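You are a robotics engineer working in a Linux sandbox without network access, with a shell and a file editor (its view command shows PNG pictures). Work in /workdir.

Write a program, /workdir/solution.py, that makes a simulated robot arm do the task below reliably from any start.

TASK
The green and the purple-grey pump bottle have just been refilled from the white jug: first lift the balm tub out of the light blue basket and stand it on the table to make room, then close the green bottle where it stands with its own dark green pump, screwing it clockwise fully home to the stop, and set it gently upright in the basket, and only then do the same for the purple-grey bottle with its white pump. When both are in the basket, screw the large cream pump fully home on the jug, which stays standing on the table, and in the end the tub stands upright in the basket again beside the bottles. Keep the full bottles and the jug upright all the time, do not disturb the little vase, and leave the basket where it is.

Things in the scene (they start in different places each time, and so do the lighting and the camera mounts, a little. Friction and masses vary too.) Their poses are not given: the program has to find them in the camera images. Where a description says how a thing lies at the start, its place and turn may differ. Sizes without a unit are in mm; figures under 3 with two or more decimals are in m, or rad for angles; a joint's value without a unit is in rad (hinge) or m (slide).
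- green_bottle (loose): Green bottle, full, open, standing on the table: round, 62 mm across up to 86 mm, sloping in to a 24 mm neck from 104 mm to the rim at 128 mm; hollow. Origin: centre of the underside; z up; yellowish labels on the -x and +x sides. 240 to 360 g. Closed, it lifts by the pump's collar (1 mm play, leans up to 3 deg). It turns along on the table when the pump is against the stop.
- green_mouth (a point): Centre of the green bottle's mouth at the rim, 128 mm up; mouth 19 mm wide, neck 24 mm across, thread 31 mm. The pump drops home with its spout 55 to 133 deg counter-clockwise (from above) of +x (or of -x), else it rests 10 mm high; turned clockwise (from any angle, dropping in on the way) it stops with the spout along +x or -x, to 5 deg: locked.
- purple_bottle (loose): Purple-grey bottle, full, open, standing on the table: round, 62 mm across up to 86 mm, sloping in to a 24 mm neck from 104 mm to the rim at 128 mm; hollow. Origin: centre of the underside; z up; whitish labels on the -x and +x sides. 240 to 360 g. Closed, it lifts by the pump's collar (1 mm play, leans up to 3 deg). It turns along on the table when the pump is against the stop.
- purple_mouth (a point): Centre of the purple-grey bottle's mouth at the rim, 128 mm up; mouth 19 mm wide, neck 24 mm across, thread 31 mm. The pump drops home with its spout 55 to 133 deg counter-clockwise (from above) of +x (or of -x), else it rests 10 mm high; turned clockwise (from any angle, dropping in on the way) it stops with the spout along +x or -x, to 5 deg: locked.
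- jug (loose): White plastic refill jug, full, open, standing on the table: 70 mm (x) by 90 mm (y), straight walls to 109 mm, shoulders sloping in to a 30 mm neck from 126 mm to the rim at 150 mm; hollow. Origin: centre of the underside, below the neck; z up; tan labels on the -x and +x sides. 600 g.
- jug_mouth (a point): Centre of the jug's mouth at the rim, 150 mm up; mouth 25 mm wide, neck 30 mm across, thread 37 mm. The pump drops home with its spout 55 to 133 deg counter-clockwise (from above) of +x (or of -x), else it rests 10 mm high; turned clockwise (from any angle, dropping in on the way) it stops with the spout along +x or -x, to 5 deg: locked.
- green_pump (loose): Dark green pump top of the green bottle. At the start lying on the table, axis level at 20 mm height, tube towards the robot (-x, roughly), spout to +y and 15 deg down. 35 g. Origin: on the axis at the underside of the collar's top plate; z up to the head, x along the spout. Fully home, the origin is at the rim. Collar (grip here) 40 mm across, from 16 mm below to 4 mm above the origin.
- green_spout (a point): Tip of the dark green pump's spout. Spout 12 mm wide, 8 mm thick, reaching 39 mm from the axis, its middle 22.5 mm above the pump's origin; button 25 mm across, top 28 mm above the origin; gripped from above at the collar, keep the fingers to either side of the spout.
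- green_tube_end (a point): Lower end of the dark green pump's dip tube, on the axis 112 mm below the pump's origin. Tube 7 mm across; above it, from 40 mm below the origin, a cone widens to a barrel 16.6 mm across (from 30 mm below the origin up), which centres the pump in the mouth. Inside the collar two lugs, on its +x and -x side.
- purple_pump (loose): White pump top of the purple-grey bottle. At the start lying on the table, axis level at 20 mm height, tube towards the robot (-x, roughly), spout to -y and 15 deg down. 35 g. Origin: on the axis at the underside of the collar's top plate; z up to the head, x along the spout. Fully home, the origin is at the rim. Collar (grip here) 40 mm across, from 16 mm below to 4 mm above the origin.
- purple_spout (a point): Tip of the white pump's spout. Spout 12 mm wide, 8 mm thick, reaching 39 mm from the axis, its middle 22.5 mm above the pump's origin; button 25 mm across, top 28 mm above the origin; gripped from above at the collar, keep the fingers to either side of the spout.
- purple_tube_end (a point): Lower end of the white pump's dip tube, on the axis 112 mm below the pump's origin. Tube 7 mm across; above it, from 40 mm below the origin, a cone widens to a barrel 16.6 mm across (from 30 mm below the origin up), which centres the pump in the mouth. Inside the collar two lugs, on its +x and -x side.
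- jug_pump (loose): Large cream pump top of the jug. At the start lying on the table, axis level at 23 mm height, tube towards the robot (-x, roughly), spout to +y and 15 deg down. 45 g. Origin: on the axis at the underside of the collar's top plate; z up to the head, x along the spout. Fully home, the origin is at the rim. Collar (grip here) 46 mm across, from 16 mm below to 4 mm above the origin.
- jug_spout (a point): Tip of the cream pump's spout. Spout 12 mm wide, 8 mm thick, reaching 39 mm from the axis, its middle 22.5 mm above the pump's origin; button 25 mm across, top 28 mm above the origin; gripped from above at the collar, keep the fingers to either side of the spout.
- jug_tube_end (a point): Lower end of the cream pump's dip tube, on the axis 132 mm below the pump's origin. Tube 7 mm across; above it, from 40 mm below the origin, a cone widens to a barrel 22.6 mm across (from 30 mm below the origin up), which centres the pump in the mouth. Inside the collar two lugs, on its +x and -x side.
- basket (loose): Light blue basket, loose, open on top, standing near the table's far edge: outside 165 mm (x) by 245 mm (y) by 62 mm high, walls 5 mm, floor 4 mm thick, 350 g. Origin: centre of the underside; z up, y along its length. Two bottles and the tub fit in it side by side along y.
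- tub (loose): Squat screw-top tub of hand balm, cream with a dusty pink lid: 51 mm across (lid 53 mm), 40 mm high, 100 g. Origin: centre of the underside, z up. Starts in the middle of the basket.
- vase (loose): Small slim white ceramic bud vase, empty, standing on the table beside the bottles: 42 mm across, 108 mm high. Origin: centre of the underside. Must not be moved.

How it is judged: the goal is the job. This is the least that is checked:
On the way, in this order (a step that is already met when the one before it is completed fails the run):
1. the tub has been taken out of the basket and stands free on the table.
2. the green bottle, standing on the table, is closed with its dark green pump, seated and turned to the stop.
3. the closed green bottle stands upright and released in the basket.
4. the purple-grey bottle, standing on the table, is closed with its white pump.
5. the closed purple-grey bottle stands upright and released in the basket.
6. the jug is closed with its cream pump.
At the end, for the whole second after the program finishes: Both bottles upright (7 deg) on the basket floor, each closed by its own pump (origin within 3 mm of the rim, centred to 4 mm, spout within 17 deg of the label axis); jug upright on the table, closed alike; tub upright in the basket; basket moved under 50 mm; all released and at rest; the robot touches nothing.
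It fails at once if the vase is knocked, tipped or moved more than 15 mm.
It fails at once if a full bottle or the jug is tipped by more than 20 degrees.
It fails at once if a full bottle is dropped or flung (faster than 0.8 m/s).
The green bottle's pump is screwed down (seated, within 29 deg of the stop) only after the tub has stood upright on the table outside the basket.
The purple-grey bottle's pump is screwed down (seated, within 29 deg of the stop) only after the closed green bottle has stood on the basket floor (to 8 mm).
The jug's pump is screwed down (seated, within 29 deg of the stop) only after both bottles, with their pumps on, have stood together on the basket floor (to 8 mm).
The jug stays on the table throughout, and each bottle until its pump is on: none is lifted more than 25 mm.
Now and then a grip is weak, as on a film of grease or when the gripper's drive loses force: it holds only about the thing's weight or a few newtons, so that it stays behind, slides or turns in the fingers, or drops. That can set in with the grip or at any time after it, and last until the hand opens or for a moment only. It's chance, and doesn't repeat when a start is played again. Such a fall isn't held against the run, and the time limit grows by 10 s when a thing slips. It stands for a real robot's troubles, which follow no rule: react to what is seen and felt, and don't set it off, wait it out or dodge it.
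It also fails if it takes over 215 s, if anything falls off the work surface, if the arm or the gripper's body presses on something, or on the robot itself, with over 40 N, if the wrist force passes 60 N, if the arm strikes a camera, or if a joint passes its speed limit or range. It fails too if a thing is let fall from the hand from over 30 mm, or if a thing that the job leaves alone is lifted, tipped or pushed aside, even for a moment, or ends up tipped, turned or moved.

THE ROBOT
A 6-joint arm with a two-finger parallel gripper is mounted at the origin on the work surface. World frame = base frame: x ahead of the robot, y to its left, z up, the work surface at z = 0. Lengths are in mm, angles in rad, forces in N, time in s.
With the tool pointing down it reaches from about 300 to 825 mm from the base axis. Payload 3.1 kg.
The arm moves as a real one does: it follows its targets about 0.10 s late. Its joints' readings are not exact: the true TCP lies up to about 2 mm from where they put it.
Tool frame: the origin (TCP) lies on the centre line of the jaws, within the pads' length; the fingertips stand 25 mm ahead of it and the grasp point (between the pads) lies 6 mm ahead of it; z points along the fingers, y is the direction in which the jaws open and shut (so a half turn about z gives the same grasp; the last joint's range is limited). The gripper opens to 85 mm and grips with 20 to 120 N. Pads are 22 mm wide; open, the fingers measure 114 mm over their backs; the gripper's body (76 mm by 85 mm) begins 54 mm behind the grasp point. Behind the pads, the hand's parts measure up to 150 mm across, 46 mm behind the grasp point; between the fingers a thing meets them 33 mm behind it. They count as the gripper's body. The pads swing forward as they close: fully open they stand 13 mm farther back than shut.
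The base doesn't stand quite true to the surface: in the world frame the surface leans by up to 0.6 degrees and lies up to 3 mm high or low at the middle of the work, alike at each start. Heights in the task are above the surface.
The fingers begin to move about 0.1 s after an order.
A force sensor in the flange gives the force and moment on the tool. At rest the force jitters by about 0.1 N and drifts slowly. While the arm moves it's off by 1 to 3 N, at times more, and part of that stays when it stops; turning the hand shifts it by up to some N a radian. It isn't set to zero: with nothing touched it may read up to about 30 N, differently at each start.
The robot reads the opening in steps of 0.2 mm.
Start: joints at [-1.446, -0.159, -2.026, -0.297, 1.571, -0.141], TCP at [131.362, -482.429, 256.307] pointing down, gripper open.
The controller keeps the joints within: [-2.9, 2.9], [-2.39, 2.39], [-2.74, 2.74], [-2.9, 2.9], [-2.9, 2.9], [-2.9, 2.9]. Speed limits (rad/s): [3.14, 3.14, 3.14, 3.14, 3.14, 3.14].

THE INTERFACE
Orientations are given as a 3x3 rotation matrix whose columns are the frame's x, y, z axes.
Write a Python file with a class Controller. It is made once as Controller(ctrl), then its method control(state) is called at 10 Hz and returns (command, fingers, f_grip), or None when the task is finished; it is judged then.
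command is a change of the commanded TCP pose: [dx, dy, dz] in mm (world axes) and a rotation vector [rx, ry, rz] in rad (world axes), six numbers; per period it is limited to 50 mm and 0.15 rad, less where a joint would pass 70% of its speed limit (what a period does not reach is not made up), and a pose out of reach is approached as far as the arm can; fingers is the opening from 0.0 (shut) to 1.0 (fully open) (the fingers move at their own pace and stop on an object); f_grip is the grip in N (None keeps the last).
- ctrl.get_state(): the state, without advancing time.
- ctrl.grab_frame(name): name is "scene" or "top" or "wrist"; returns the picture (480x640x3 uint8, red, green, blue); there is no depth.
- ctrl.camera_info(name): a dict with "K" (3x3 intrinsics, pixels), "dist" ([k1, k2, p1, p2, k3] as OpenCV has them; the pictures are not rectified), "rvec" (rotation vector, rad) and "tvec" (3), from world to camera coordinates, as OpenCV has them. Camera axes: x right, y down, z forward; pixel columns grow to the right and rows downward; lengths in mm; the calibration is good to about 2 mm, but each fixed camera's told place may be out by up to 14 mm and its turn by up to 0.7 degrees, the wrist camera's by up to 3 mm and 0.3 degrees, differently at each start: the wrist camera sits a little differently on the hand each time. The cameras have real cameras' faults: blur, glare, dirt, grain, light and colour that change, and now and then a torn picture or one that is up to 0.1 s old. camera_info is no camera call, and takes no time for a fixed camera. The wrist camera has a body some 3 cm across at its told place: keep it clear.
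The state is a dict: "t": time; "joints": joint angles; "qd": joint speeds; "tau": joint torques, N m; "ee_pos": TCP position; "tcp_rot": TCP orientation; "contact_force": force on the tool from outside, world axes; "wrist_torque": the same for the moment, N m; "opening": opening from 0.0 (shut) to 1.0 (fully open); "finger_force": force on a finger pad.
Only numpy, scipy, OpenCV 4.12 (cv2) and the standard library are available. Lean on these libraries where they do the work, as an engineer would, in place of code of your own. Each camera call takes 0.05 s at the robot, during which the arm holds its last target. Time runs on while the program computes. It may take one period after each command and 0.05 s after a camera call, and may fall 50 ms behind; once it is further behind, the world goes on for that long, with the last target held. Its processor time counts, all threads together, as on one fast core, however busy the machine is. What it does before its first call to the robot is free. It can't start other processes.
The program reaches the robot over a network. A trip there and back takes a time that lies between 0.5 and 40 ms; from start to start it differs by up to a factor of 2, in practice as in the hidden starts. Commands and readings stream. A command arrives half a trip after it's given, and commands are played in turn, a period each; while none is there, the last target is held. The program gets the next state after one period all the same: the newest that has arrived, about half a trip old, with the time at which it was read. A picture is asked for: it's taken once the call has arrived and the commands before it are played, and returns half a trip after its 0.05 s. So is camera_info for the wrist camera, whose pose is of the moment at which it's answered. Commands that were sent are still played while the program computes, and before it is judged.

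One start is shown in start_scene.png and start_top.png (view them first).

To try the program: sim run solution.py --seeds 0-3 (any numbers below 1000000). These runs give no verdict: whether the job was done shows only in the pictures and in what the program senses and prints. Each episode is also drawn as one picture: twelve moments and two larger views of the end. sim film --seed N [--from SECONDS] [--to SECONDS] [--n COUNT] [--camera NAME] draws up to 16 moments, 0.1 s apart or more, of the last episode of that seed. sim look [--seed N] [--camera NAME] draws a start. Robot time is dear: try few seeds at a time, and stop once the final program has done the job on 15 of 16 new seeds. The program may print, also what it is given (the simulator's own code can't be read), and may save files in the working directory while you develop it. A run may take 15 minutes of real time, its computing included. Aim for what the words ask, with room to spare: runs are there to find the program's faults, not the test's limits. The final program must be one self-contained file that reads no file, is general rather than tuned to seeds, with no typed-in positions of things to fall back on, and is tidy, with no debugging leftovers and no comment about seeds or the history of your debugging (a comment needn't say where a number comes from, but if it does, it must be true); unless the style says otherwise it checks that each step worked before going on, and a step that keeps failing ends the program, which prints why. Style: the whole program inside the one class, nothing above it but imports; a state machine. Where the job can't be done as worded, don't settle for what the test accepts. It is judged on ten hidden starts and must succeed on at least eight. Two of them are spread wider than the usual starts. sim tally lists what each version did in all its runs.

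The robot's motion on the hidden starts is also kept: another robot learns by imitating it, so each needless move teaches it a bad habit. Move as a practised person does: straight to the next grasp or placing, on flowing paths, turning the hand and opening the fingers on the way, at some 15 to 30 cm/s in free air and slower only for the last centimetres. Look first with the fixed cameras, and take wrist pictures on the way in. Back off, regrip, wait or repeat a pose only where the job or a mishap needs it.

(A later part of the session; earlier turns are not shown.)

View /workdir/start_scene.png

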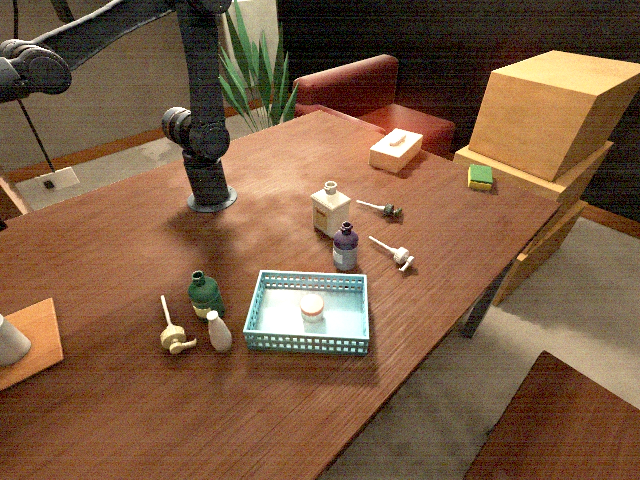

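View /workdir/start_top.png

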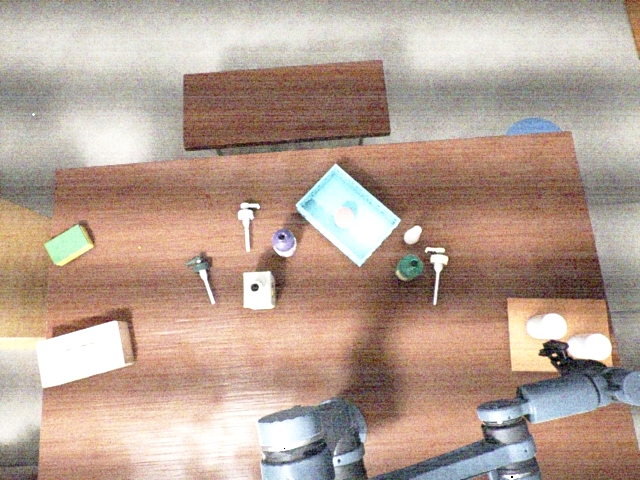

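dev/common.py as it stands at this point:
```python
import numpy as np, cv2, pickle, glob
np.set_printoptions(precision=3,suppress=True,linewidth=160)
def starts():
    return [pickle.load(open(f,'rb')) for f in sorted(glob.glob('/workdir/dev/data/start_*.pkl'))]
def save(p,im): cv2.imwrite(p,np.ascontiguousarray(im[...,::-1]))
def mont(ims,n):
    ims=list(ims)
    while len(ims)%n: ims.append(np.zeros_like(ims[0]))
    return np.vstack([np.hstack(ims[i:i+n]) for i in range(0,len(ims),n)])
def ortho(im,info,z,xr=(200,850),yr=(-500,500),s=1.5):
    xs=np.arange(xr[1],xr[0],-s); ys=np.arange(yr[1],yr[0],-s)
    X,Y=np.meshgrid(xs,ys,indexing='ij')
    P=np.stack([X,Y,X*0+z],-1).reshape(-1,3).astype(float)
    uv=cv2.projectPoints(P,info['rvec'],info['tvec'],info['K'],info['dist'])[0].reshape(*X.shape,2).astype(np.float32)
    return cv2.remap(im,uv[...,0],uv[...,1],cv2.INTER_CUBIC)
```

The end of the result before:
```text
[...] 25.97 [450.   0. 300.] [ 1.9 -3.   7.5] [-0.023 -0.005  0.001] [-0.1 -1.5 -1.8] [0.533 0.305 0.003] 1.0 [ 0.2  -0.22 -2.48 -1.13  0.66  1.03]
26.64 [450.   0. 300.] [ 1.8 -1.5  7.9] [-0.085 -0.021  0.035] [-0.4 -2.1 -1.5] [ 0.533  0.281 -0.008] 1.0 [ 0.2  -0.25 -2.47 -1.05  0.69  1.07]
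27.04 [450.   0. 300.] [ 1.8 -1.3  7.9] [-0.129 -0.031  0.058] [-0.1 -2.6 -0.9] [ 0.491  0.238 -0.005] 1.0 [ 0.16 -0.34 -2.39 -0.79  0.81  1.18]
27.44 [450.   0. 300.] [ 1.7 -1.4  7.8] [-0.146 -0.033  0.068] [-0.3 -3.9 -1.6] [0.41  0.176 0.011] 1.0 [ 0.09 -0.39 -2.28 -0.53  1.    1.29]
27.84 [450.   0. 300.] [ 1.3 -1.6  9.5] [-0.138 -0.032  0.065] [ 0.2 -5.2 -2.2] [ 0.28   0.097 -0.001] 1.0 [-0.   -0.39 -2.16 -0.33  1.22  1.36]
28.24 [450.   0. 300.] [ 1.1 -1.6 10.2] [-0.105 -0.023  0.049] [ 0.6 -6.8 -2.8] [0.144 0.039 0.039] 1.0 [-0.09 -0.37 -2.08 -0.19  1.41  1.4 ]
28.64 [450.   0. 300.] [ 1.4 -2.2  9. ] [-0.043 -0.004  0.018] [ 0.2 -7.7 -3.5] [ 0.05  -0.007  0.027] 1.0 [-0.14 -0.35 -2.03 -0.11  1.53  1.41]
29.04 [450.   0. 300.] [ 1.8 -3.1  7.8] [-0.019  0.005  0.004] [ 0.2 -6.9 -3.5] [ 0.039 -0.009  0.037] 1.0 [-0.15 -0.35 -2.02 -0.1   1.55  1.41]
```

View /workdir/dev/a.png

View /workdir/dev/b.png

```bash
cd /workdir/dev; cat > v3.py <<'E'
from common import *
from scipy.spatial.transform import Rotation as Ro
from scipy.optimize import least_squares
log,pics=pickle.load(open('data/kin.pkl','rb'))
Q=np.array([l[0]['joints'] for l in log]);P=np.array([l[0]['ee_pos'] for l in log]);R=np.array([l[0]['tcp_rot'] for l in log])
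def r(ax,a): return Ro.from_rotvec(np.outer(a,np.eye(3)[ax])).as_matrix()
import itertools
for s5,s6,ax in itertools.product((1,-1),(1,-1),(0,2)):
    R1=r(2,Q[:,0]);R4=R1@r(1,Q[:,1]-Q[:,2]+Q[:,3]-np.pi/2)
    R5=R4@r(ax,s5*(Q[:,4]-np.pi/2));R6=R5@r(2,s6*Q[:,5])@np.diag([1,-1,-1.])
    print(s5,s6,ax,np.abs(R6-R).max())
    R4=R1@r(1,-(Q[:,1]-Q[:,2]+Q[:,3]-np.pi/2))
    R5=R4@r(ax,s5*(Q[:,4]-np.pi/2));R6=R5@r(2,s6*Q[:,5])@np.diag([1,-1,-1.])
    print('  ',np.abs(R6-R).max())
R1=r(2,Q[:,0]);R2=R1@r(1,Q[:,1]);R3=R1@r(1,Q[:,1]-Q[:,2]);R4=R1@r(1,Q[:,1]-Q[:,2]+Q[:,3]-np.pi/2)
A=np.concatenate([R1,R2[:,:,[0,2]],R3[:,:,[0,2]],R4[:,:,[0,2]],R],2).reshape(-1,12)
x=np.linalg.lstsq(A,P.ravel(),rcond=None)[0];print(x,np.abs(A@x-P.ravel()).max())
E
python3 v3.py
```

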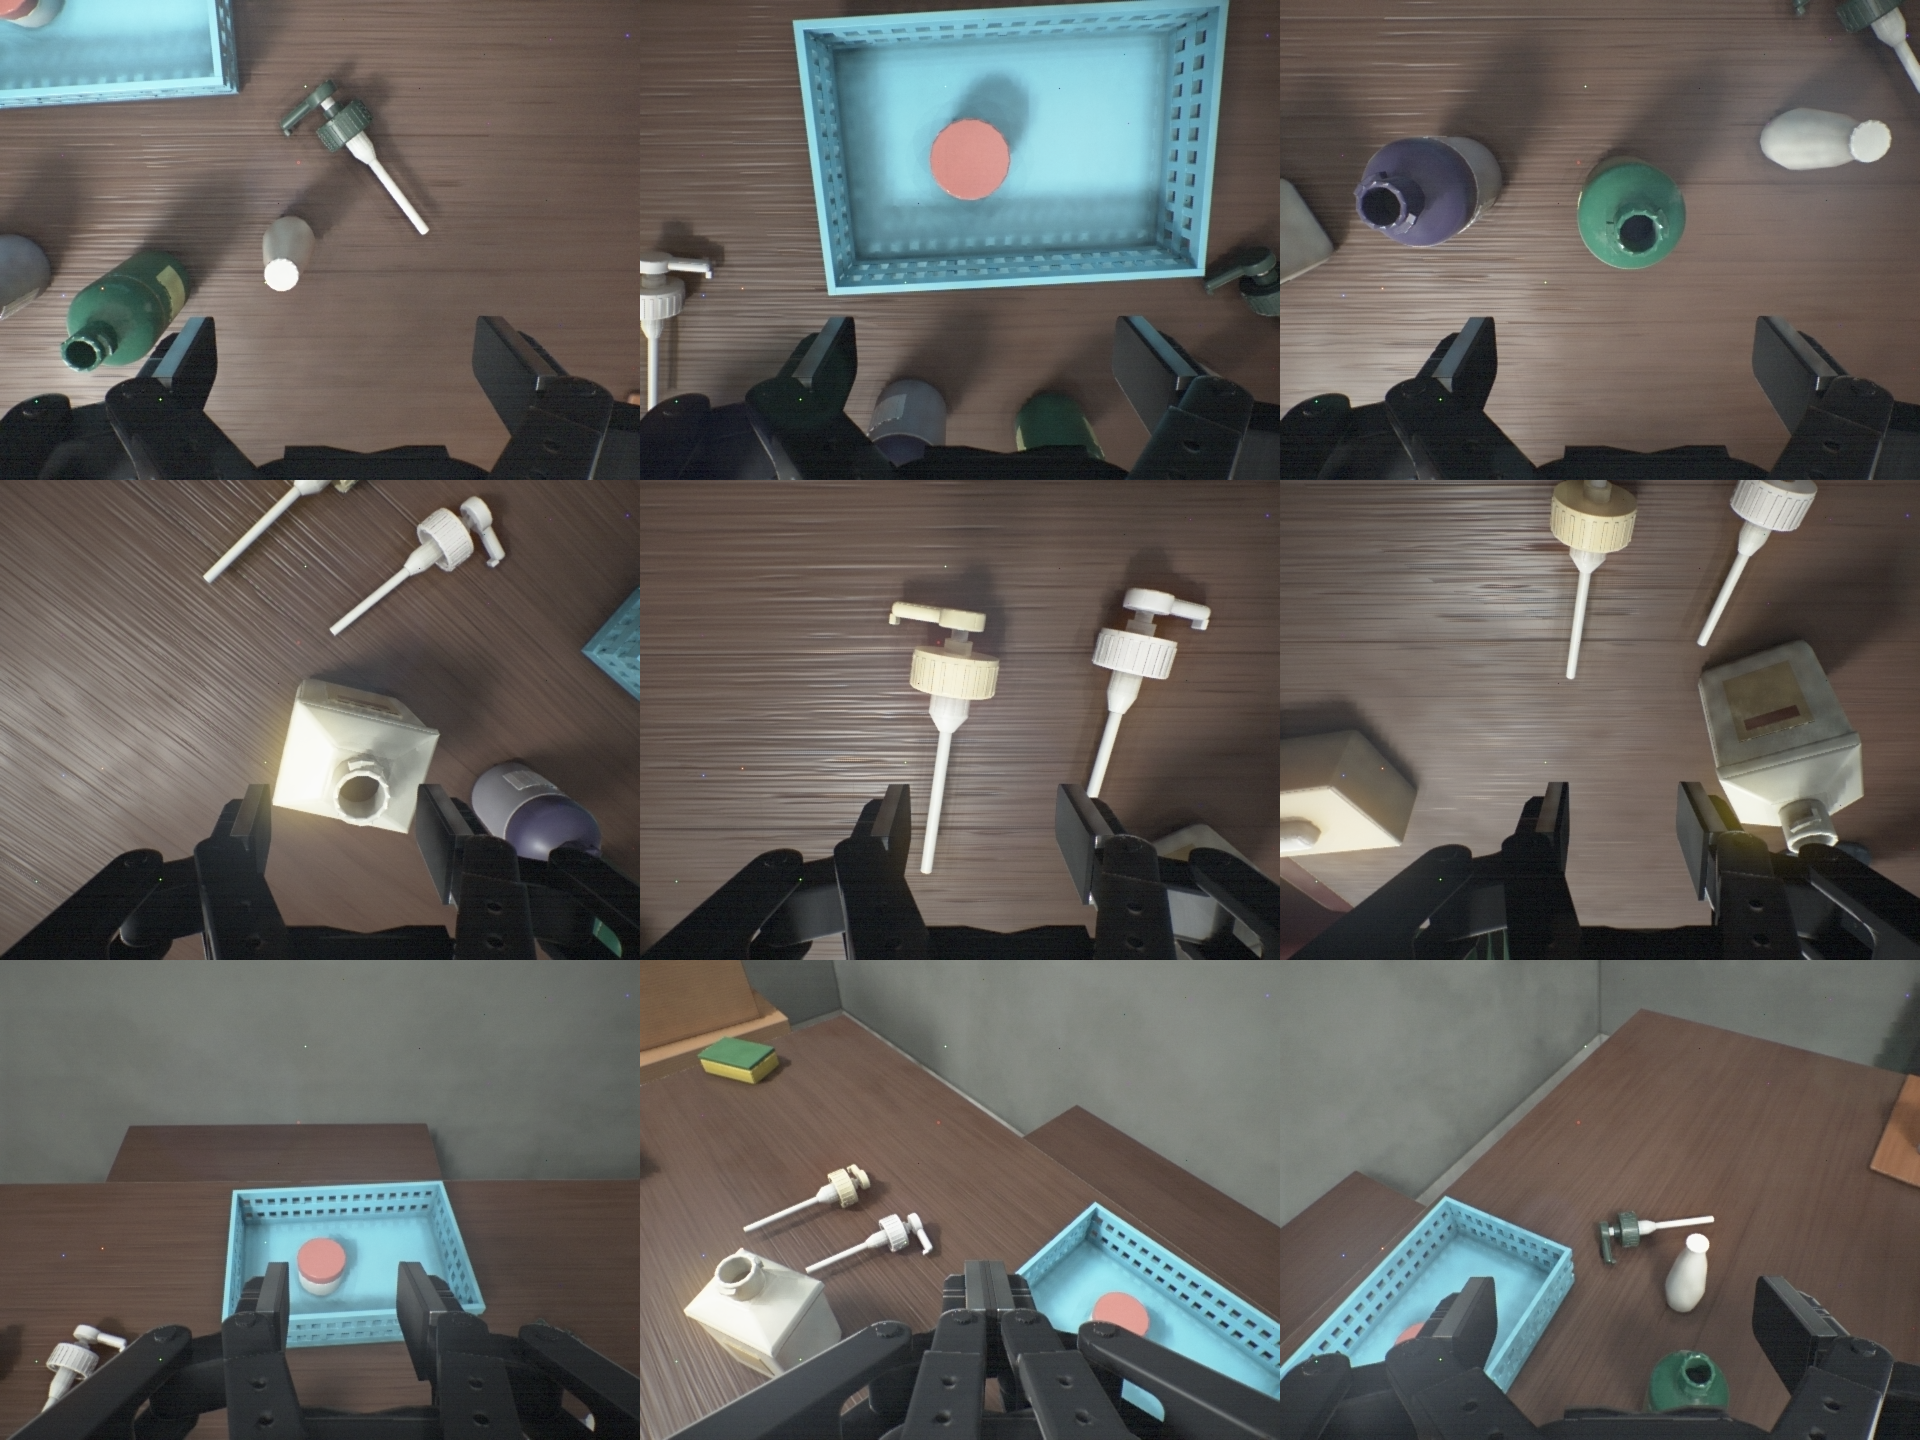

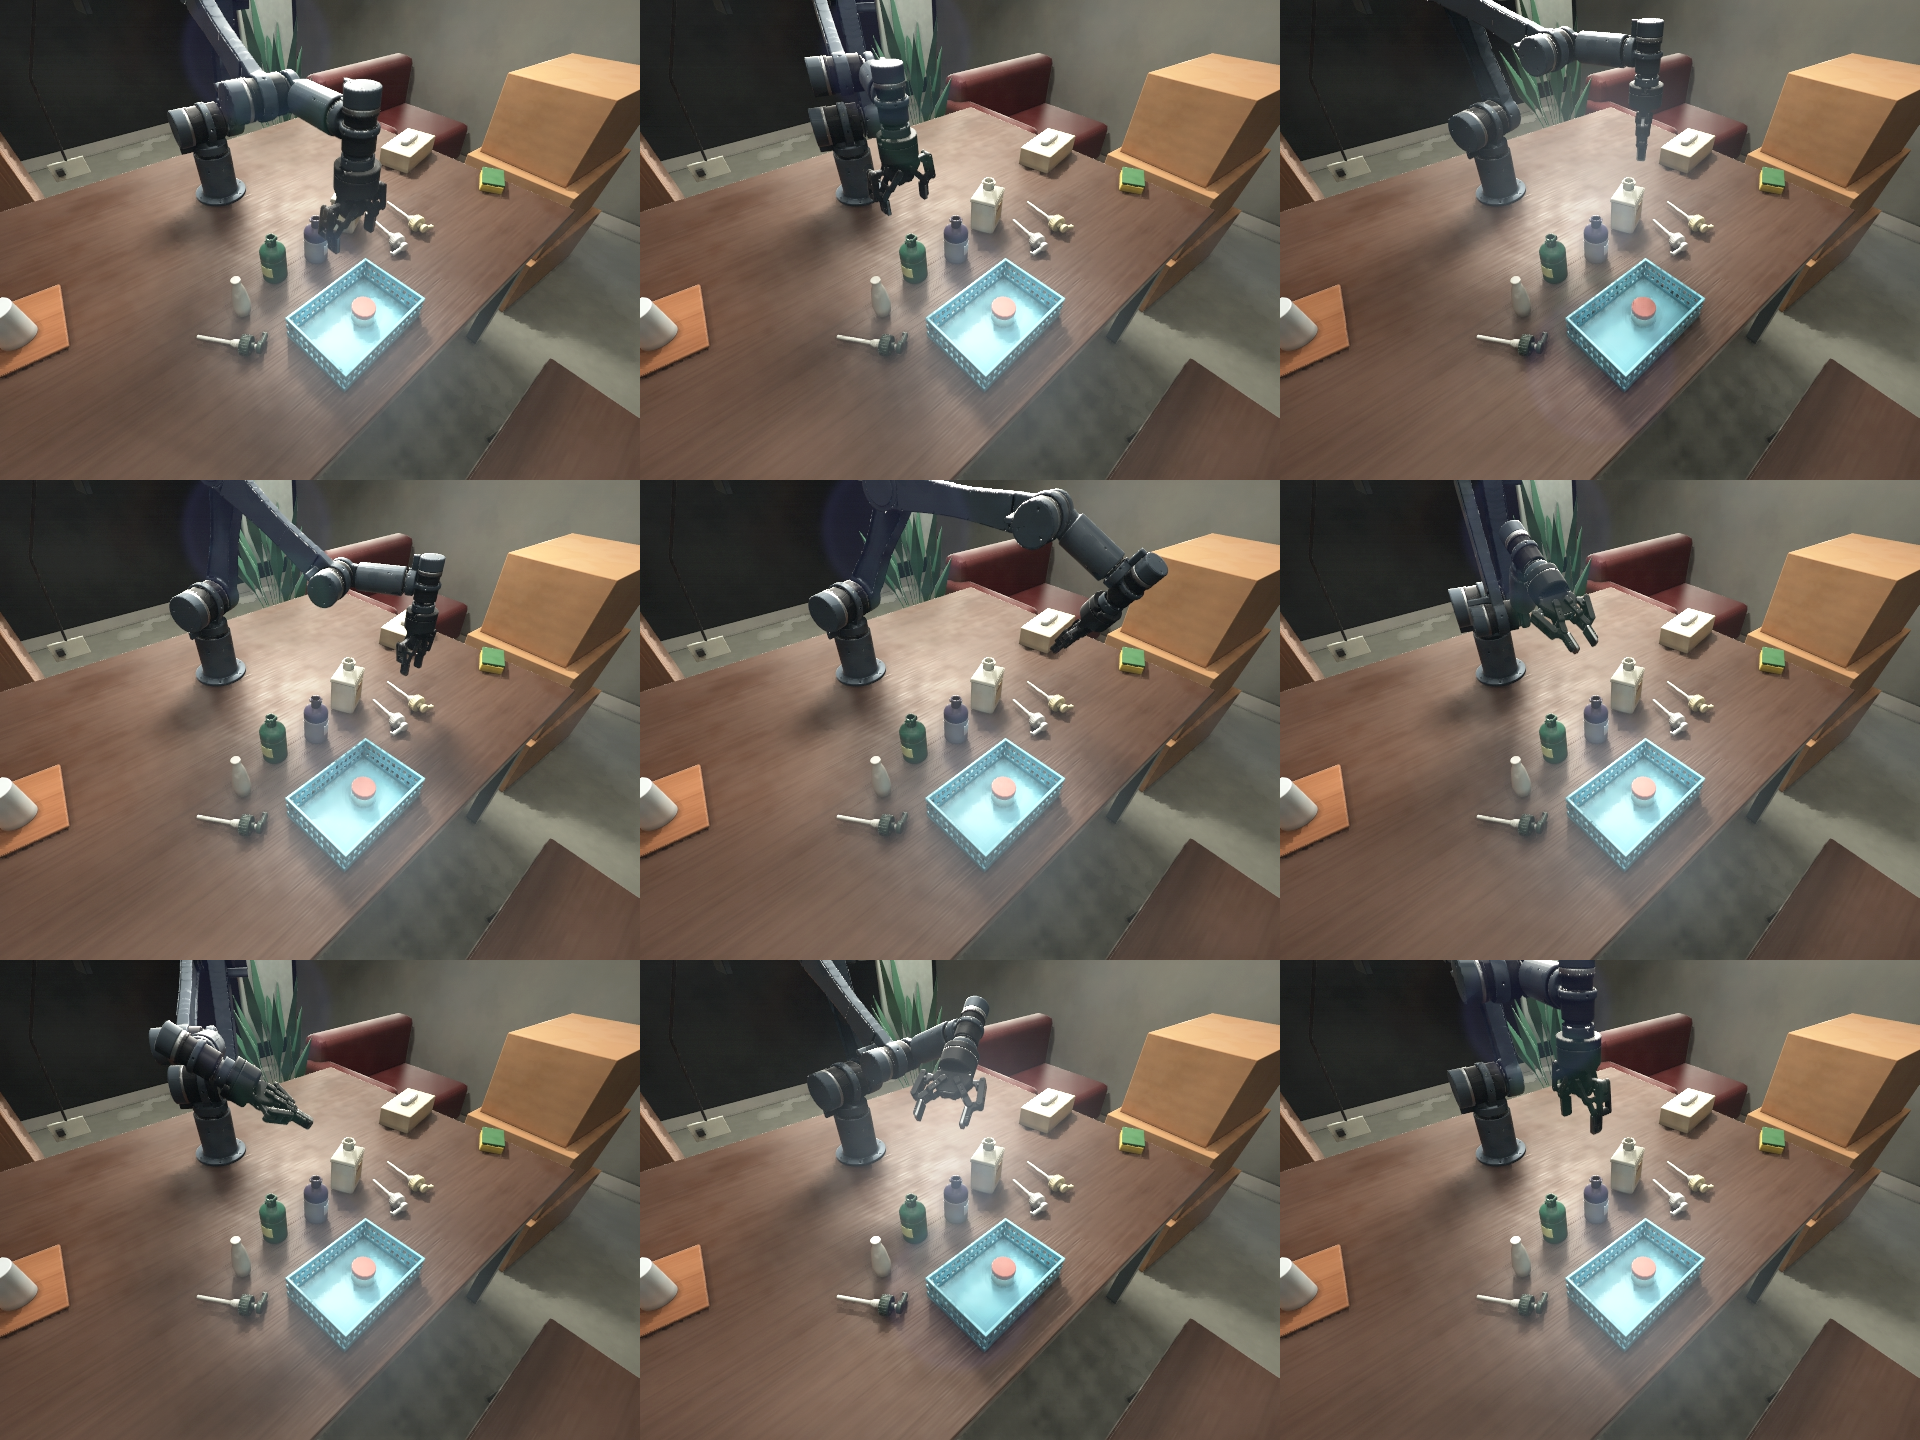

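```text
1 1 0 1.9594117433110398
   1.963437688324984
1 1 2 1.94561286350531
   1.94561286350531
1 -1 0 2.710065245131732e-13
   1.6561422883994887
1 -1 2 1.0070793609948039
   1.653089181302041
-1 1 0 1.963437688324984
   1.9594117433110398
-1 1 2 1.9893577123244095
   1.9893577123244095
-1 -1 0 1.5709233719569449
   1.6653196924301232
-1 -1 2 1.0665530066207674
   1.6602937616397426
[  0.    70.29 234.23  -0.   338.05  -0.   356.35 207.65  -0.    -0.    -0.   207.51] 6.821210263296962e-13
```

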